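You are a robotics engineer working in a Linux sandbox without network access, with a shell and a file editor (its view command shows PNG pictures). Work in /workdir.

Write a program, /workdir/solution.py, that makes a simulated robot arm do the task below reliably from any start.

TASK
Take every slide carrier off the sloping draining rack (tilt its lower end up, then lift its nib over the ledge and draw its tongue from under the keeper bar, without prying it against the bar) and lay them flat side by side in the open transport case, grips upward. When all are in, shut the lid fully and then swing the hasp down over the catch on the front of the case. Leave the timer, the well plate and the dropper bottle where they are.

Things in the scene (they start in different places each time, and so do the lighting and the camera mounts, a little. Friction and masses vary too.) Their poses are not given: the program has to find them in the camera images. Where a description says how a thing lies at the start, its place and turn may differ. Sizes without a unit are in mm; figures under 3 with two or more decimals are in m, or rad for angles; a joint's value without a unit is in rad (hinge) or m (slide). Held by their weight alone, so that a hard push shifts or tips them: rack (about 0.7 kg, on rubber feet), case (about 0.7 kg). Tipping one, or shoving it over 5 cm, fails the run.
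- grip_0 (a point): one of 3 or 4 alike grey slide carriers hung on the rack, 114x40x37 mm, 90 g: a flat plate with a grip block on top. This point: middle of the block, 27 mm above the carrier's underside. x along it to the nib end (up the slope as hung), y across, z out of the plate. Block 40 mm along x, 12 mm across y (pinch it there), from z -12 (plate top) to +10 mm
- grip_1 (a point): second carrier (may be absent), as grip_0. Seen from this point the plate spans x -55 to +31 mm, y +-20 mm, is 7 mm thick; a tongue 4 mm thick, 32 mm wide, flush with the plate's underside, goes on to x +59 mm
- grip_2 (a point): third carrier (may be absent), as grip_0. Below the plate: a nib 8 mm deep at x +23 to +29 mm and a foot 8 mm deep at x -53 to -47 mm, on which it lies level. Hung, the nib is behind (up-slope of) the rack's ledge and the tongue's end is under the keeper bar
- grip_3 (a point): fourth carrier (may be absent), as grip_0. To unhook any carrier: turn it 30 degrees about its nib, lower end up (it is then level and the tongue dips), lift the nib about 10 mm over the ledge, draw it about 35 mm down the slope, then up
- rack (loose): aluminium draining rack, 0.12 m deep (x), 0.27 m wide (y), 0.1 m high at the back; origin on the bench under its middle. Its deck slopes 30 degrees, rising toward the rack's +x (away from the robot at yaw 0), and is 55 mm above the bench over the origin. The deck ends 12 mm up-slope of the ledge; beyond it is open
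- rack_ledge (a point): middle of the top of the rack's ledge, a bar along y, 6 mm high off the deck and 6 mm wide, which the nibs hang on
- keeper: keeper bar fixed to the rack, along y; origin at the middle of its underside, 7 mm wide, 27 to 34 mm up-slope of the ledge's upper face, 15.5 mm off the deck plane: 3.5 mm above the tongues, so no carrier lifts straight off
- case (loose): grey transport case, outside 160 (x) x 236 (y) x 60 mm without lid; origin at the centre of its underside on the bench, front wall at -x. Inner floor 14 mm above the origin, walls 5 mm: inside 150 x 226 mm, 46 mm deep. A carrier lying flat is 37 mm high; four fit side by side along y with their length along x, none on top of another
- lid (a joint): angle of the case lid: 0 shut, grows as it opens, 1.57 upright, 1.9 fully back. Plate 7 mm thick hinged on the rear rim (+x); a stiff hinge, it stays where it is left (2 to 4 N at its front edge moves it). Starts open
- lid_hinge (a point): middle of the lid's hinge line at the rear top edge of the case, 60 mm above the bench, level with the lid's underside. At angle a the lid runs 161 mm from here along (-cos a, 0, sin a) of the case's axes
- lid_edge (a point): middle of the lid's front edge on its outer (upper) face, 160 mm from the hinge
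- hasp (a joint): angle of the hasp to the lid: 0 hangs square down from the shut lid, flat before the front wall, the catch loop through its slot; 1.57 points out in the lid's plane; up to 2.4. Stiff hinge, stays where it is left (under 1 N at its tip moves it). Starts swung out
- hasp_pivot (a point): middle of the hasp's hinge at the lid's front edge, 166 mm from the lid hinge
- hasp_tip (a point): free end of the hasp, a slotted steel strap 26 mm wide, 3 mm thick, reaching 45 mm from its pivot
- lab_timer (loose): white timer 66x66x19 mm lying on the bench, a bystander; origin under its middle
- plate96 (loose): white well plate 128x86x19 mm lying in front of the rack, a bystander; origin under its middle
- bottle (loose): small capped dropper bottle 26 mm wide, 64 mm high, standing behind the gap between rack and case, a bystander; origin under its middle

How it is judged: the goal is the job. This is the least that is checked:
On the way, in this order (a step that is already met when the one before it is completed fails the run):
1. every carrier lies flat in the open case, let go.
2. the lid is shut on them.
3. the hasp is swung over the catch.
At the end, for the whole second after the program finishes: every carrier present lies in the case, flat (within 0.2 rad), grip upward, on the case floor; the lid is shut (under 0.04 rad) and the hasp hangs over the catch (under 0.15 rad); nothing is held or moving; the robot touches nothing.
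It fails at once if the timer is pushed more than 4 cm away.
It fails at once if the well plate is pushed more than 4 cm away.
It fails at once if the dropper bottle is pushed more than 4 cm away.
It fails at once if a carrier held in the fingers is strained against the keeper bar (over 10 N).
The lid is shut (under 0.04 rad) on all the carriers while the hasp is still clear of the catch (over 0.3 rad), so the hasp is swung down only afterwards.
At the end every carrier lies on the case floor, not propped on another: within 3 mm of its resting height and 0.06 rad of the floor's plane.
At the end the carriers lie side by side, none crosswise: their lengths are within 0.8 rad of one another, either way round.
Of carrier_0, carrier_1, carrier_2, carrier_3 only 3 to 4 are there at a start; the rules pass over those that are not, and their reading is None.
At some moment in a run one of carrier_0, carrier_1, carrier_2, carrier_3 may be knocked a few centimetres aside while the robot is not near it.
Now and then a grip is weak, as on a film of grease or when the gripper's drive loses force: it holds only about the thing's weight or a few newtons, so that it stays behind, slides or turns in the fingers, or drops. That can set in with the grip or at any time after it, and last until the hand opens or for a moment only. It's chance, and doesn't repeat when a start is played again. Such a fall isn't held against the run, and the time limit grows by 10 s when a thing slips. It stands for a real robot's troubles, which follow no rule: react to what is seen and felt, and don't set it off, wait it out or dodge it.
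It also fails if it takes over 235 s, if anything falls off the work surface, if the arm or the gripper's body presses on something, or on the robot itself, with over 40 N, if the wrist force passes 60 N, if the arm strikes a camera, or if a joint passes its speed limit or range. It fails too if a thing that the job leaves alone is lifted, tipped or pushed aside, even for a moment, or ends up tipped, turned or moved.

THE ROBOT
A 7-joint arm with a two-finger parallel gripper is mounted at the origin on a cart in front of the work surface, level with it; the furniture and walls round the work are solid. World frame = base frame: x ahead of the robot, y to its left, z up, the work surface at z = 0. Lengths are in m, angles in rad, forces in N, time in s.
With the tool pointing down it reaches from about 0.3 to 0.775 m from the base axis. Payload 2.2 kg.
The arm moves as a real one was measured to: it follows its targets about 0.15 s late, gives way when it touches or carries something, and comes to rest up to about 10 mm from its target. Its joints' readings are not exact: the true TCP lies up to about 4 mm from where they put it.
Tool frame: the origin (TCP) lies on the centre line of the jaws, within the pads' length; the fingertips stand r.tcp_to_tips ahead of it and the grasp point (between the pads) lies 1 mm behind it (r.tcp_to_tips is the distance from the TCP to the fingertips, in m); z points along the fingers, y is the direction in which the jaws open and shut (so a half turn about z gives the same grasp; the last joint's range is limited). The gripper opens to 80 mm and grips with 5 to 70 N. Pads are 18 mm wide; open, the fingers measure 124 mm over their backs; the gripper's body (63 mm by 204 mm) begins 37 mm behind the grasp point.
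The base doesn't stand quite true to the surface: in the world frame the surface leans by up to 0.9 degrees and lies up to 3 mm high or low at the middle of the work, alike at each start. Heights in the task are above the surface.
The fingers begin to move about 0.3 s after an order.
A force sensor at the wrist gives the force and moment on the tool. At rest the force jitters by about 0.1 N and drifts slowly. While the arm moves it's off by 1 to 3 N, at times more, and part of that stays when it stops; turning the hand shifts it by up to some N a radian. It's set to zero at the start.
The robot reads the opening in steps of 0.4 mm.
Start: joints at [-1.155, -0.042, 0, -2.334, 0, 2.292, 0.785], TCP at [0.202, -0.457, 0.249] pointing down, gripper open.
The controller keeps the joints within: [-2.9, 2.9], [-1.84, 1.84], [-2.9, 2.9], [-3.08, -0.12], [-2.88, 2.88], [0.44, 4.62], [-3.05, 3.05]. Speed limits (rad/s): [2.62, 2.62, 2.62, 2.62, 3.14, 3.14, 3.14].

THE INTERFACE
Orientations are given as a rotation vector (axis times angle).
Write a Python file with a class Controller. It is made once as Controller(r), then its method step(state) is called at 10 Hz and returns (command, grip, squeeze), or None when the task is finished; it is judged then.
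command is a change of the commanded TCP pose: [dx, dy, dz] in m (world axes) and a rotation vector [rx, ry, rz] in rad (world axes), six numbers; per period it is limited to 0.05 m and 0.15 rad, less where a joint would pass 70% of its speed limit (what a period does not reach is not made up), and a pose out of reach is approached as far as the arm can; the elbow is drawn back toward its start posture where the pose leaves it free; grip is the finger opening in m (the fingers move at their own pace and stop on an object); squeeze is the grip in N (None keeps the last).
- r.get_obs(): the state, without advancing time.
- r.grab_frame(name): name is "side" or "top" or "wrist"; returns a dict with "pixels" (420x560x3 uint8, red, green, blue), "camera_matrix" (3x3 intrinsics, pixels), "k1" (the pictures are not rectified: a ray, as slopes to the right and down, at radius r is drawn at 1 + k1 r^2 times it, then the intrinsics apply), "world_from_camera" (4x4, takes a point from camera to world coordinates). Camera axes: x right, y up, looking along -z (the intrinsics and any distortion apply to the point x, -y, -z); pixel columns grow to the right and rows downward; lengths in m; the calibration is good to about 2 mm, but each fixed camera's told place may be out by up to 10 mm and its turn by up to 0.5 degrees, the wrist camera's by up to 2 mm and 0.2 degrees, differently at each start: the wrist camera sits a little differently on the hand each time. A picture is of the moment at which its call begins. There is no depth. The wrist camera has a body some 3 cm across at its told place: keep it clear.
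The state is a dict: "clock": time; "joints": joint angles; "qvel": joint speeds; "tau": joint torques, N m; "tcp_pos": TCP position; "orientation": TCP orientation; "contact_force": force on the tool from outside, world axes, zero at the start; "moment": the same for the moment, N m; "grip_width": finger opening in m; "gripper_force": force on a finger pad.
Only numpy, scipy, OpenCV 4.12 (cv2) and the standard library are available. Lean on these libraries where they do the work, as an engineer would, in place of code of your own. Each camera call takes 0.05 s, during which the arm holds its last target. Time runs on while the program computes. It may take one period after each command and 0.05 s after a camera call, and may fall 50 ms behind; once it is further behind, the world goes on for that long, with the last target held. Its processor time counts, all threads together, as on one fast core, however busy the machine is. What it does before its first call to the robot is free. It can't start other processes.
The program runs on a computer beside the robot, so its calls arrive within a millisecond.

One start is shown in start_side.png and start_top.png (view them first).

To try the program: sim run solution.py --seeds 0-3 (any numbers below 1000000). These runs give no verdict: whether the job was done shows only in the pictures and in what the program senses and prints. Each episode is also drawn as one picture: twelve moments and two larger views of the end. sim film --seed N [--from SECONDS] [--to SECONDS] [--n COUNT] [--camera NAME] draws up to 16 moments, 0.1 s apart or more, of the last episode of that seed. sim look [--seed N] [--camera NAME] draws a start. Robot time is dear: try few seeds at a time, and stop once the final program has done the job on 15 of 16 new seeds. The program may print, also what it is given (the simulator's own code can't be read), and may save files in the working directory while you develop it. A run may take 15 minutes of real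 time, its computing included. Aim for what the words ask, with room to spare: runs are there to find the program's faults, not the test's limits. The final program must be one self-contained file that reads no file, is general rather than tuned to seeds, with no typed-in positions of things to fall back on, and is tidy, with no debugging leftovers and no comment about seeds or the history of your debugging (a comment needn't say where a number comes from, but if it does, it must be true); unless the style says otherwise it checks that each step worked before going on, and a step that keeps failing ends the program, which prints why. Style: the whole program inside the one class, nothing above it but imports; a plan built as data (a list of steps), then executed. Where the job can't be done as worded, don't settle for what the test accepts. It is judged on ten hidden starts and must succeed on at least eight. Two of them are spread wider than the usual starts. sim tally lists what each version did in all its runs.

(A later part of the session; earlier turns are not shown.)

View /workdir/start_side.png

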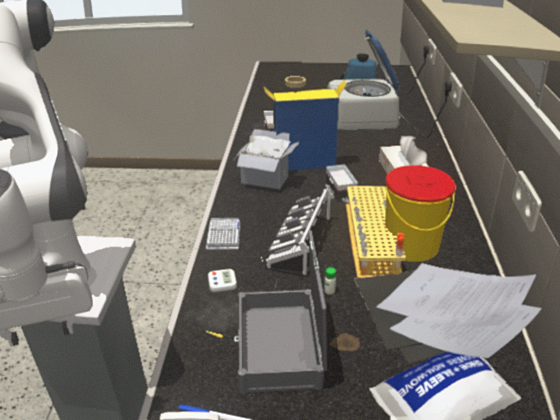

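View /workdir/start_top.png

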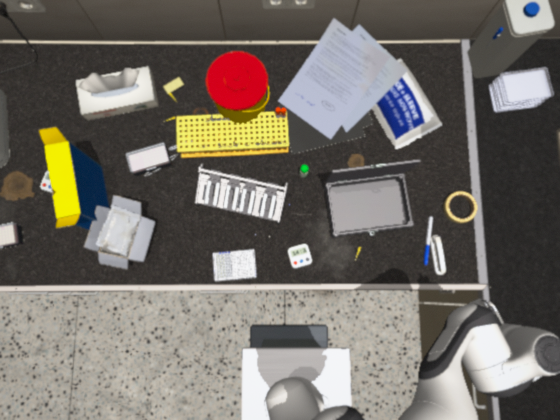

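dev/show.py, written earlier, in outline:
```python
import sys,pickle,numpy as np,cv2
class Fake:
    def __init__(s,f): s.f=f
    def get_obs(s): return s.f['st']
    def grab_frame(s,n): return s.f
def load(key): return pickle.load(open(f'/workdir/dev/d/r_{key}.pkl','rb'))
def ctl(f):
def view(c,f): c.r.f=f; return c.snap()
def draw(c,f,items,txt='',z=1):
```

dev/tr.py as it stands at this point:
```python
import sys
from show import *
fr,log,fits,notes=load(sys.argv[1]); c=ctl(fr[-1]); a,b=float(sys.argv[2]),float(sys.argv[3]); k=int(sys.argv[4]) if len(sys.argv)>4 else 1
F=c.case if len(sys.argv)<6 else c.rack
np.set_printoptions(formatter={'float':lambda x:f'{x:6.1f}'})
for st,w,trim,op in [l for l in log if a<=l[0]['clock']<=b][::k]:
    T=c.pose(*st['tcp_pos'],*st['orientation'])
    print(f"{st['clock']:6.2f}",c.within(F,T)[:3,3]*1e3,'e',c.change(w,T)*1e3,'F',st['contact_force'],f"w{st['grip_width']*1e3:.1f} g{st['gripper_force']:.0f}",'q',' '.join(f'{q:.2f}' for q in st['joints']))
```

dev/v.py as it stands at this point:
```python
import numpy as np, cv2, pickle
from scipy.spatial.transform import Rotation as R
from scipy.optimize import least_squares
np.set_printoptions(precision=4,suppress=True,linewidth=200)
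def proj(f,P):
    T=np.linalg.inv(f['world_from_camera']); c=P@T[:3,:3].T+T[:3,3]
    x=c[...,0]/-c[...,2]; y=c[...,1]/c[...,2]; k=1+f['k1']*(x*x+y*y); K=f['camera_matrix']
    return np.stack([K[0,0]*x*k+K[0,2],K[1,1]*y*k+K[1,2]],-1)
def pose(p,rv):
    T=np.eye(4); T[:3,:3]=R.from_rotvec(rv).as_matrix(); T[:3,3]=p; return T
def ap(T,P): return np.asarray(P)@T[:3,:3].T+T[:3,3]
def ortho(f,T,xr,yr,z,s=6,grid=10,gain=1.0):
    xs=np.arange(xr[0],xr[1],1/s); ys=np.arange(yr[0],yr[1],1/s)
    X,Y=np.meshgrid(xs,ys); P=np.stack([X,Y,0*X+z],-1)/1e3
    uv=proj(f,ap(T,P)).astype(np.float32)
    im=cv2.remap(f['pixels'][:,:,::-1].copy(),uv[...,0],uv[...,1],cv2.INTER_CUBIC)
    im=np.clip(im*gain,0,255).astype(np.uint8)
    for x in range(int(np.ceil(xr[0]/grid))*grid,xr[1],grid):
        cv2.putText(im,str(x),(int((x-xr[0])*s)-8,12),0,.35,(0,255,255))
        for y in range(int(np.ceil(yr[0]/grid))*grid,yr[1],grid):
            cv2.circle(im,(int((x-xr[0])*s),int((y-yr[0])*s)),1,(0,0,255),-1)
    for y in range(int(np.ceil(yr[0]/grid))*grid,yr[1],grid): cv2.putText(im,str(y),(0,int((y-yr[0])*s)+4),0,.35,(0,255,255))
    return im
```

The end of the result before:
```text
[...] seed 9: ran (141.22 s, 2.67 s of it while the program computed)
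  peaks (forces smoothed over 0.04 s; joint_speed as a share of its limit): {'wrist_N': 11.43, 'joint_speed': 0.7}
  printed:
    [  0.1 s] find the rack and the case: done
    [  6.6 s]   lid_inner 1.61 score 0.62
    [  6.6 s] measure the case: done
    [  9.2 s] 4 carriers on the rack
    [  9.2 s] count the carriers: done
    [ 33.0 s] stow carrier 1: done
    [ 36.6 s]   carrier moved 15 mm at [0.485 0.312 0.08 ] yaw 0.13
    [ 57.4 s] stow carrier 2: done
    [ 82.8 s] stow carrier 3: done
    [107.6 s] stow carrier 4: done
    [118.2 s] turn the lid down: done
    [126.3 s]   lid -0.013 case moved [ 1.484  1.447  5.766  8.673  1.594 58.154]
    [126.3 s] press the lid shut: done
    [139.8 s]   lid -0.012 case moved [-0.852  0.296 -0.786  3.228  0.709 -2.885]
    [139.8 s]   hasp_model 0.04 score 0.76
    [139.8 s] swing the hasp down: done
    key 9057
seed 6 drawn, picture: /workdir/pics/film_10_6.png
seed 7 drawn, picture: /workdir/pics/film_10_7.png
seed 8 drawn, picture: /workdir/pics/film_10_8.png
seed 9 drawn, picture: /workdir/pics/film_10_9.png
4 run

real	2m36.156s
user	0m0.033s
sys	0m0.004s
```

```bash
cd /workdir/dev; python3 - <<'E'
from show import *
ims=[]
for k in (7373,7234,6015,9057):
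    fr,log,fits,notes=load(k); c=ctl(fr[0])
    for t,n in notes:
        if not n.startswith('hold True'): print(k,round(t,1),n)
    for i in (1,len(fr)-3,len(fr)-1):
        it=[x[1:] for x in fits if x[0][-1]==i]; best={}
        for x in it:
            if x[1]>.8 or x[0] in('lid_inner','hasp_model'): best[len(best)]=x
        ims.append(draw(c,fr[i],best.values(),f'{k} {i}'))
sheet(ims)
E
```

View /workdir/m.png

View /workdir/pics/film_10_9.png

```text
7373 8.5 seen [-1.  33.3 28.9] [ -0.9 -34.8  29.2] [-0.9 92.7 29. ]
7373 11.2 seen [-0.  33.2 28.6] [ -0.  -34.8  29.7] [ 0.1 93.  27.6]
7373 23.6 seen 
7373 28.2 touch False [ -8.263 -80.458  40.147]
7373 31.0 seen [ -8.7 -81.3  39.5]
7373 34.6 seen [ 0.3 32.7 29.6] [ 0.4 92.3 28.8]
7373 47.6 seen [  0.8 -16.2  41.2]
7373 53.4 touch True [ -7.367 -80.294  40.873]
7373 56.2 seen [  0.5 -16.   41.6] [ -7.2 -81.3  39.9]
7373 59.0 seen [ 0.4 92.  29.8]
7373 73.3 seen [  1.1 -16.8  40.5] [ -7.3 -81.3  40.5]
7373 77.8 touch True [-5.313 40.026 40.863]
7373 80.4 seen [  0.6 -15.9  41.3] [ -7.4 -80.8  41.1] [-5.9 39.6 41.4]
7373 97.1 touch True [-61.665  62.144  74.38 ]
7373 107.0 touch True [-97.916  -0.859  26.96 ]
7234 8.6 seen [-1.  30.  28.7] [-1.  89.5 28.7] [ -1.  -87.7  30.8]
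7234 10.7 seen [-0.3 30.5 29.5] [ -0.2 -87.6  30.4] [-1.  89.5 28.7]
7234 22.3 seen 
7234 27.9 touch True [ -7.181 -80.158  39.571]
7234 30.6 seen [ -7.5 -80.3  42. ]
7234 34.2 seen [-0.  28.5 30.1] [ 0.3 89.1 29.6]
7234 47.5 seen [ -7.2 -80.5  41.3]
7234 53.0 touch True [ -7.197 -34.346  40.501]
7234 55.6 seen [ -7.6 -80.1  42.7] [ -7.5 -33.9  41.7]
7234 58.7 seen [ 0.4 88.6 30.3]
7234 73.1 seen [ -7.5 -79.7  43.1] [ -7.  -34.3  40.2]
7234 78.6 touch True [-7.313 11.206 40.572]
7234 81.2 seen [ -7.5 -80.2  42.7] [ -7.4 -34.1  41.6] [-7.4 11.5 40.4]
7234 97.8 touch True [-61.297  62.925  75.272]
7234 108.8 touch True [-97.833  -0.375  28.156]
6015 8.5 seen [-0.8 89.2 29.1] [ -1.2 -88.4  28.5]
6015 13.1 seen [-1.  89.3 28.6] [-1.1 28.5 28.7] [ -1.  -88.   29.3]
6015 15.0 seen [-0.1 29.3 28.8] [ -0.5 -87.4  31.2] [-1.  89.3 28.6]
6015 28.3 seen 
6015 32.8 touch True [ -5.408 -81.443  40.944]
6015 35.5 seen [ -6.1 -81.1  41.2]
6015 38.3 seen [ 0.5 28.3 29.6] [  0.5 108.8  29.3]
6015 51.5 seen [ -5.6 -81.1  40.2]
6015 57.0 touch True [ -7.434 -35.992  40.854]
6015 59.6 seen [ -5.9 -81.2  40.9] [ -7.6 -35.6  41.2]
6015 62.5 seen [  0.6 109.   29.8]
6015 76.9 seen [ -6.3 -80.8  42.5] [ -7.5 -35.5  41.5]
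6015 82.6 touch True [-7.439 10.158 41.017]
6015 85.2 seen [ -6.  -81.3  41.3] [ -7.4 -35.5  41.4] [-7.6 10.9 40.8]
6015 102.2 touch True [-61.325  62.648  74.927]
6015 113.3 touch True [-97.503  -0.406  28.249]
9057 9.2 seen [-1.3 85.2 31.4] [-1.2 32.5 29.5] [ -1.  -35.3  29.7] [ -1.2 -88.9  29.3]
9057 12.0 seen [ 0.2 33.2 28.9] [ -0.  -34.9  29.7] [  0.1 -88.1  30.2] [-1.3 85.2 31.4]
9057 24.6 seen 
9057 30.3 touch True [ -6.573 -80.198  40.543]
9057 33.0 seen [ -6.6 -80.   41.7]
9057 36.6 seen [  0.3 -35.3  30. ] [ 0.4 32.9 29.2] [  0.2 100.3  29.2]
9057 49.2 seen [ -6.9 -79.9  42.6]
9057 54.8 touch True [ -6.97  -33.582  40.871]
9057 57.4 seen [ -6.7 -79.9  42. ] [ -7.3 -32.8  42.7]
9057 61.3 seen [ 0.6 32.6 30. ] [  0.5 100.1  29.5]
9057 74.5 seen [ -6.3 -80.4  41.3] [ -7.3 -33.   42.8]
9057 80.2 touch True [-6.783 12.046 41.4  ]
9057 82.8 seen [ -6.3 -80.7  40.5] [ -7.  -33.3  41.4] [-7.  12.6 42. ]
9057 85.9 seen [ 0.8 99.8 30.2]
9057 100.1 seen [ -6.3 -81.4  40.5] [ -7.  -34.1  41.1] [-6.4 11.9 39.7]
9057 105.0 touch True [-5.064 55.632 41.429]
9057 107.6 seen [ -6.1 -81.   39.8] [ -7.  -33.3  41.5] [-7.2 12.5 42.7] [-5.7 55.9 42.5]
9057 124.8 touch True [-61.07   63.314  74.98 ]
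9057 135.7 touch True [-99.188  -0.712  29.227]
```

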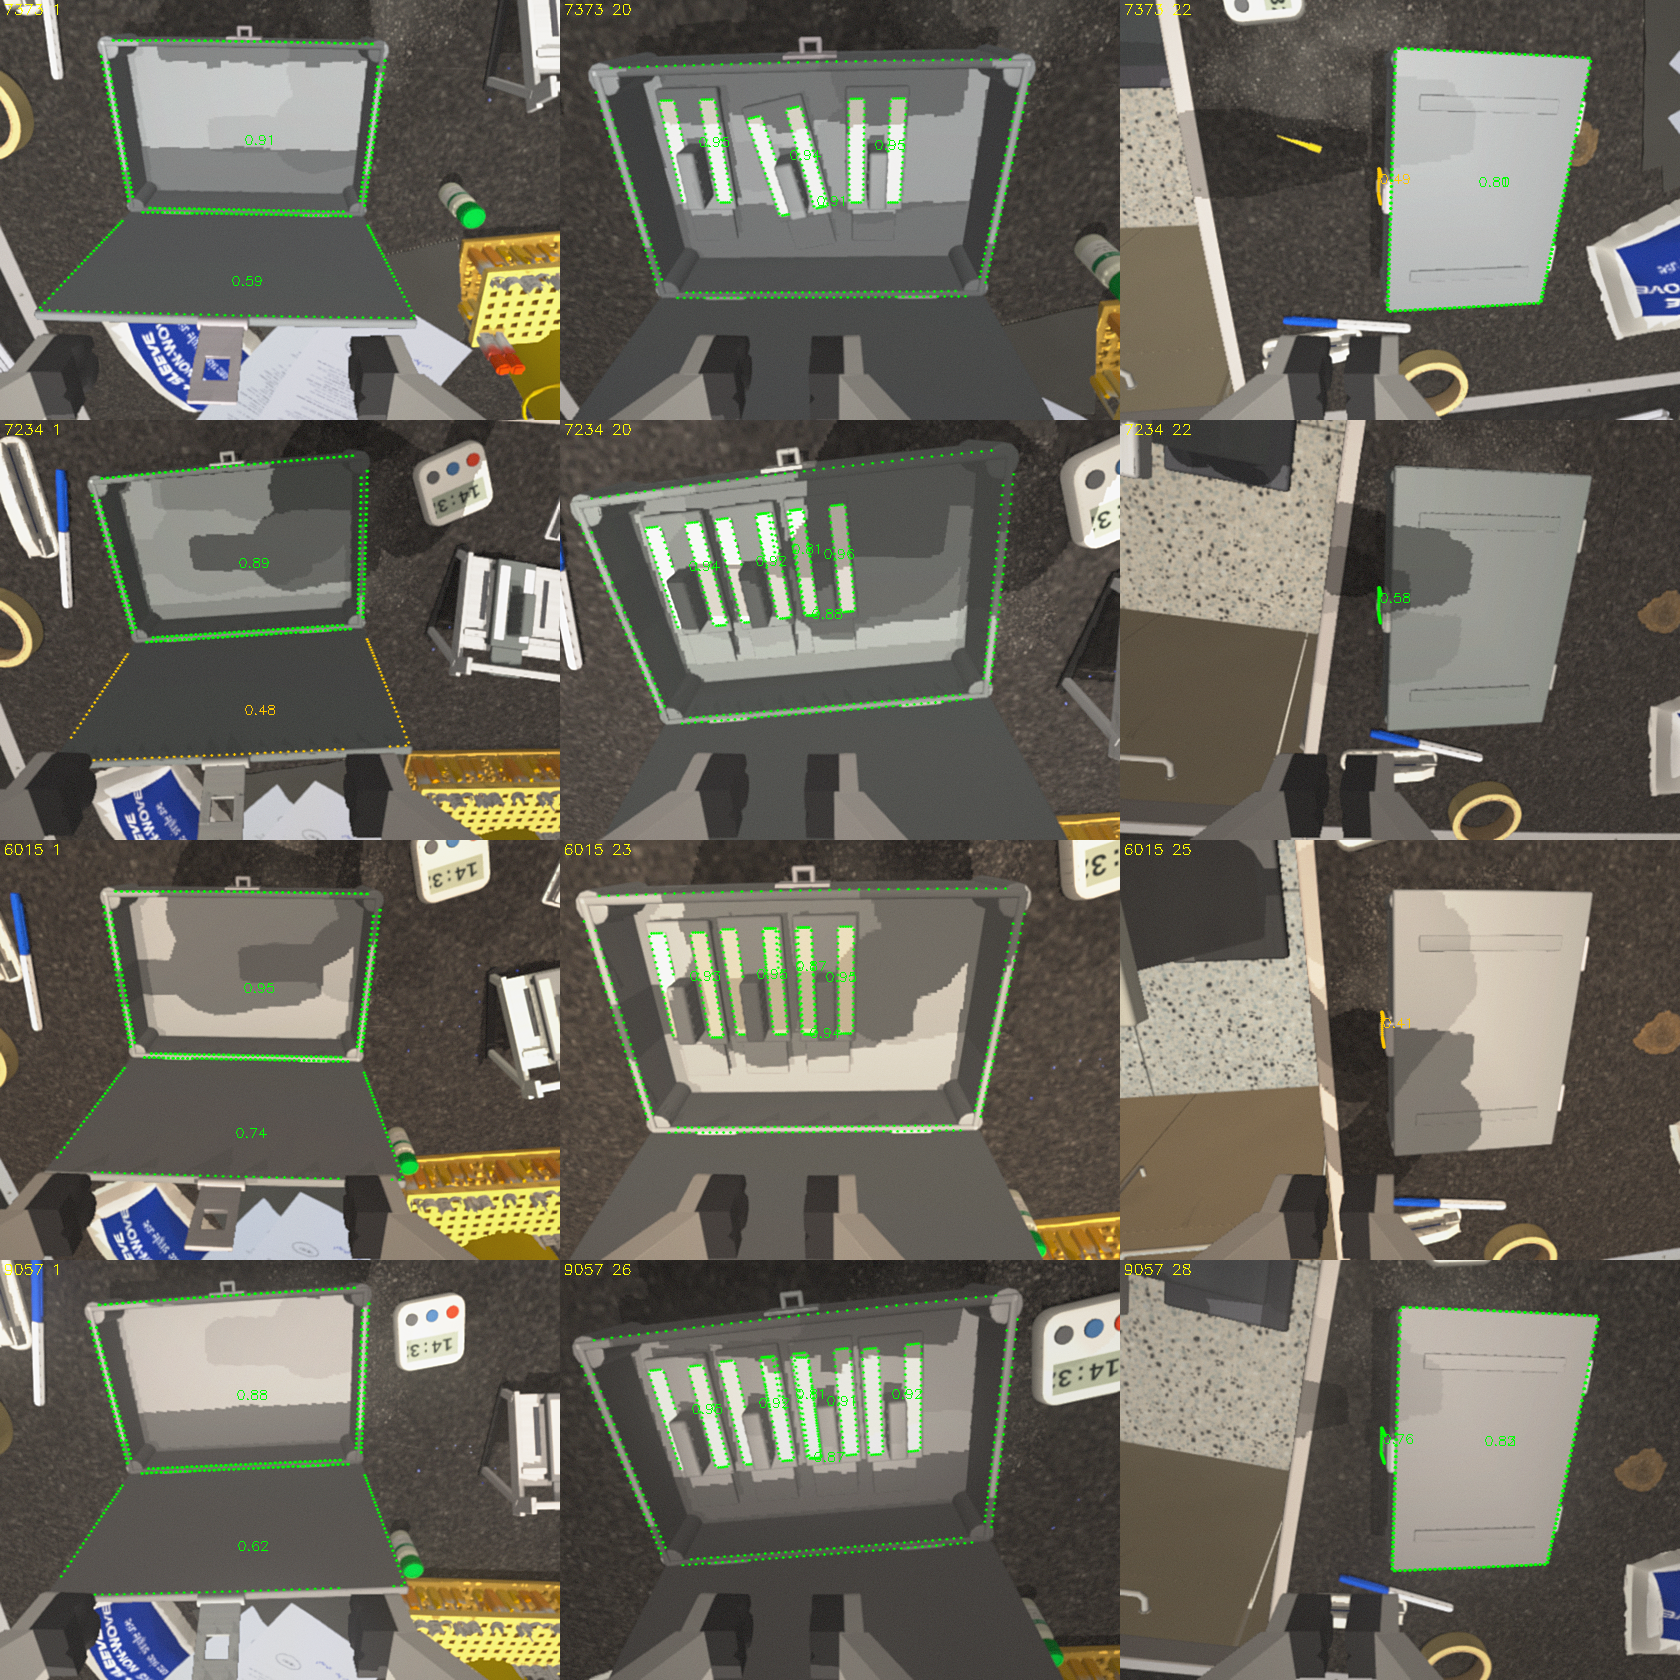

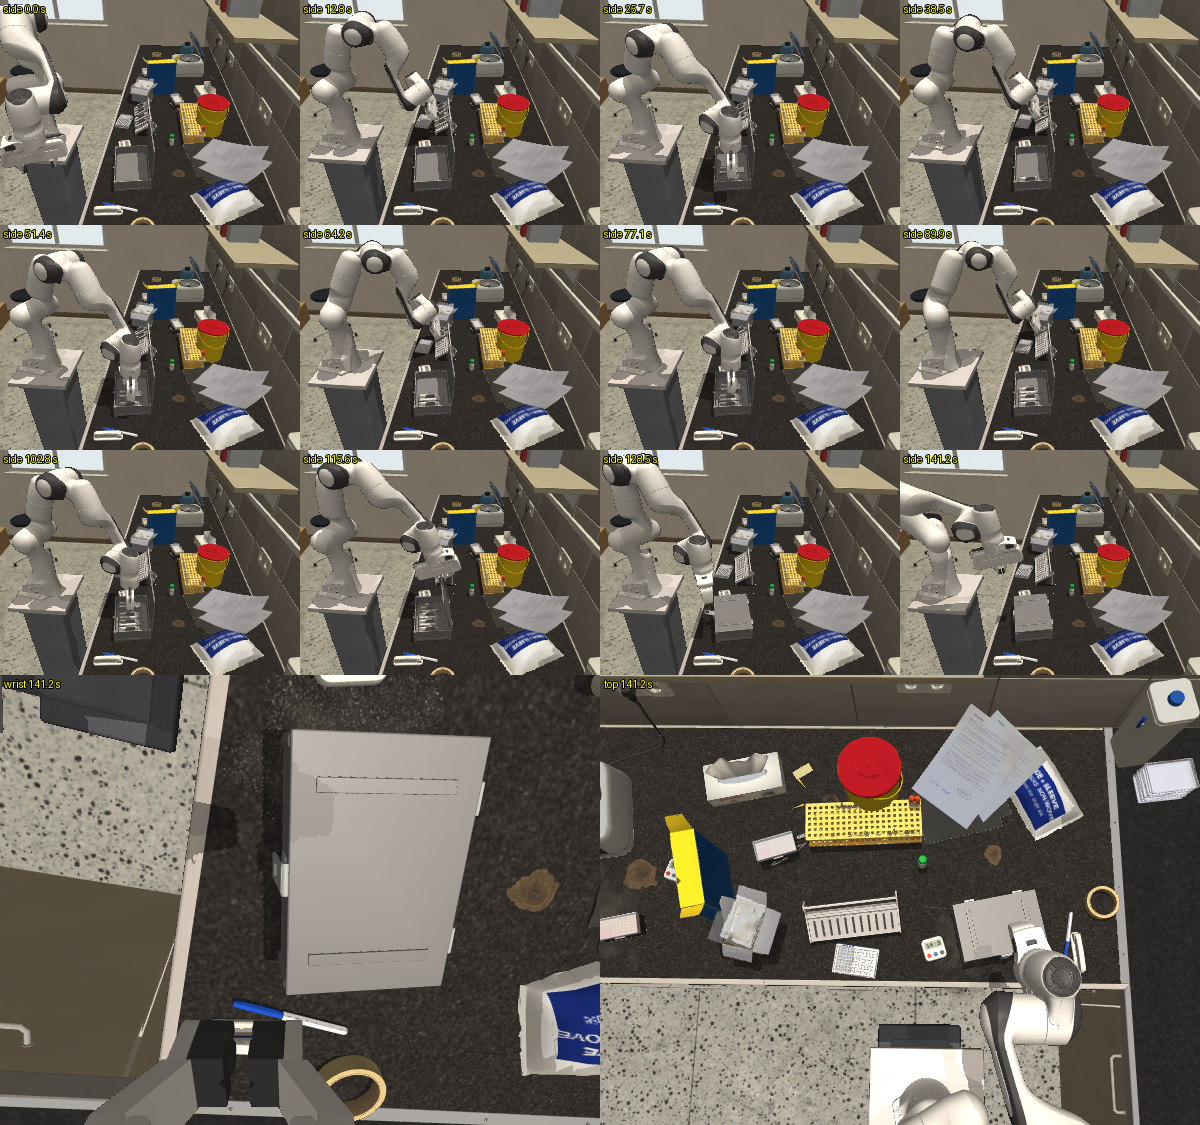

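```bash
cd /workdir/dev; python3 show.py 6015 2 3 4; python3 tr.py 7373 25.5 30 2; python3 - <<'E'
from show import *
import v
ims=[]
for k in (7373,9057):
    fr,log,fits,notes=load(k); f=fr[-2]; c=ctl(f); c2=ctl(fr[-1]); T=c2.case.copy(); 
    # true height, fitted centre
    e=f['world_from_camera'][:3,3]; p=c2.apply(T,(0,0,.067)); z=c.apply(c.case,(0,0,.067))[2]; q=e+(p-e)*(z-e[2])/(p[2]-e[2]); T[:3,3]+=q-p
    ims.append(v.ortho(f,T,(-140,95),(-130,130),67,3.5,10,1.2))
cv2.imwrite('../m2.png',np.hstack(ims))
E
```

View /workdir/m.png

View /workdir/m2.png

```text
 25.51 [ -11.4  -82.8   75.2] e [  -5.3    2.1    4.6   13.2   31.7   -1.9] F [   0.7   -2.5   -1.2] w11.7 g22 q -0.45 0.68 -0.05 -1.72 0.02 2.34 -2.80
 25.71 [ -10.8  -83.4   66.6] e [  -4.7    1.5    0.3    9.0   26.2   -1.5] F [  -0.2   -2.4   -1.6] w11.7 g22 q -0.45 0.70 -0.05 -1.72 0.02 2.36 -2.80
 25.91 [  -8.7  -84.6   64.5] e [  -2.6    0.3   -1.8    2.4   15.7   -0.8] F [   0.3   -2.3   -0.8] w11.7 g22 q -0.45 0.70 -0.05 -1.72 0.02 2.38 -2.80
 26.11 [  -4.2  -86.6   67.5] e [   1.8   -1.8    1.7   -5.4    0.8   -0.2] F [   0.1   -2.7   -0.9] w11.7 g22 q -0.45 0.70 -0.05 -1.72 0.02 2.39 -2.80
 26.31 [  -3.6  -86.2   67.6] e [   2.4   -1.4    4.3   -5.7   -0.8    0.5] F [   0.3   -2.2   -0.9] w11.7 g22 q -0.45 0.70 -0.05 -1.71 0.02 2.40 -2.80
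 26.51 [  -5.8  -85.1   62.2] e [   0.3   -0.2    2.8   -2.1    6.3    0.7] F [  -0.1   -1.9   -0.8] w11.7 g22 q -0.45 0.71 -0.05 -1.72 0.02 2.40 -2.80
 26.71 [  -6.6  -84.8   56.0] e [  -0.4    0.2    0.5   -1.7    7.9    1.0] F [   0.1   -2.0   -1.0] w11.7 g22 q -0.45 0.72 -0.05 -1.72 0.02 2.41 -2.80
 26.91 [  -6.2  -84.8   53.7] e [  -0.0    0.2    2.0   -3.2    5.3    1.4] F [   0.0   -2.2   -0.8] w11.7 g22 q -0.45 0.72 -0.05 -1.72 0.02 2.41 -2.80
 27.11 [  -6.1  -84.8   50.8] e [   0.2    0.2    3.0   -4.3    3.4    1.5] F [   0.3   -1.7   -0.8] w11.7 g22 q -0.45 0.73 -0.05 -1.72 0.02 2.42 -2.80
 27.31 [  -5.9  -84.9   47.3] e [   0.3    0.0    3.3   -5.1    0.5    1.3] F [   0.2   -2.3   -0.4] w11.7 g22 q -0.45 0.74 -0.05 -1.72 0.02 2.43 -2.80
 27.51 [  -6.0  -85.0   44.1] e [   0.3   -0.0    4.0   -5.1   -1.7    0.8] F [   0.0   -1.9   -1.3] w11.7 g22 q -0.45 0.74 -0.05 -1.72 0.02 2.44 -2.80
 27.71 [  -6.5  -84.8   40.2] e [  -0.2    0.2    3.5   -4.1   -1.6    0.5] F [   0.1   -2.2   -1.2] w11.7 g22 q -0.45 0.75 -0.04 -1.72 0.02 2.44 -2.80
 27.91 [  -7.1  -84.6   36.8] e [  -0.7    0.5    1.6   -2.5    0.1    0.4] F [   0.3   -2.4   -0.7] w11.7 g22 q -0.45 0.76 -0.04 -1.71 0.02 2.45 -2.80
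 28.11 [  -7.1  -84.7   36.0] e [  -0.7    0.4    0.8   -1.8    0.5    0.3] F [   0.1   -2.0    0.2] w11.7 g22 q -0.45 0.76 -0.04 -1.71 0.02 2.45 -2.80
 28.31 [  -7.0  -84.7   36.0] e [  -0.6    0.4    0.8   -1.6    0.2    0.2] F [   0.4   -1.9    0.2] w11.7 g22 q -0.45 0.76 -0.04 -1.71 0.02 2.45 -2.80
 28.51 [  -6.9  -84.8   36.0] e [  -0.6    0.3    0.8   -1.8    0.2    0.1] F [   0.3   -1.8    0.4] w11.7 g22 q -0.45 0.76 -0.04 -1.71 0.02 2.45 -2.80
 28.71 [  -6.7  -84.9   36.1] e [  -0.4    0.2    0.9   -2.1   -0.1    0.1] F [   0.1   -1.9   -0.2] w19.7 g0 q -0.45 0.76 -0.04 -1.71 0.02 2.45 -2.80
 28.91 [  -6.7  -84.9   36.1] e [  -0.3    0.2    0.8   -2.0   -0.1    0.2] F [   0.3   -2.3   -0.2] w20.0 g0 q -0.46 0.76 -0.04 -1.71 0.02 2.45 -2.80
 29.11 [  -6.1  -85.2   36.6] e [   0.1   -0.1   -2.4   -2.6   -1.3    0.2] F [   0.2   -1.8   -0.4] w20.0 g0 q -0.46 0.76 -0.04 -1.71 0.02 2.45 -2.80
 29.31 [  -2.8  -86.8   39.7] e [   3.2   -1.8   -8.0   -6.1   -8.6    0.1] F [   0.2   -2.2    0.1] w20.0 g0 q -0.46 0.76 -0.04 -1.70 0.02 2.45 -2.80
 29.51 [  -0.7  -87.8   44.0] e [   5.0   -2.9  -13.7   -9.7  -14.7    0.5] F [  -0.3   -1.8    0.9] w20.0 g0 q -0.46 0.75 -0.04 -1.70 0.02 2.45 -2.80
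 29.71 [   2.0  -88.7   55.5] e [   7.3   -3.9   -8.5  -12.6  -21.1    0.5] F [  -0.1   -2.2   -0.3] w20.0 g0 q -0.46 0.73 -0.04 -1.70 0.02 2.43 -2.80
 29.91 [   1.2  -88.1   63.5] e [   6.4   -3.4   -7.3   -8.4  -15.0    0.1] F [   0.2   -1.5    0.3] w20.0 g0 q -0.46 0.72 -0.04 -1.70 0.02 2.41 -2.80
```

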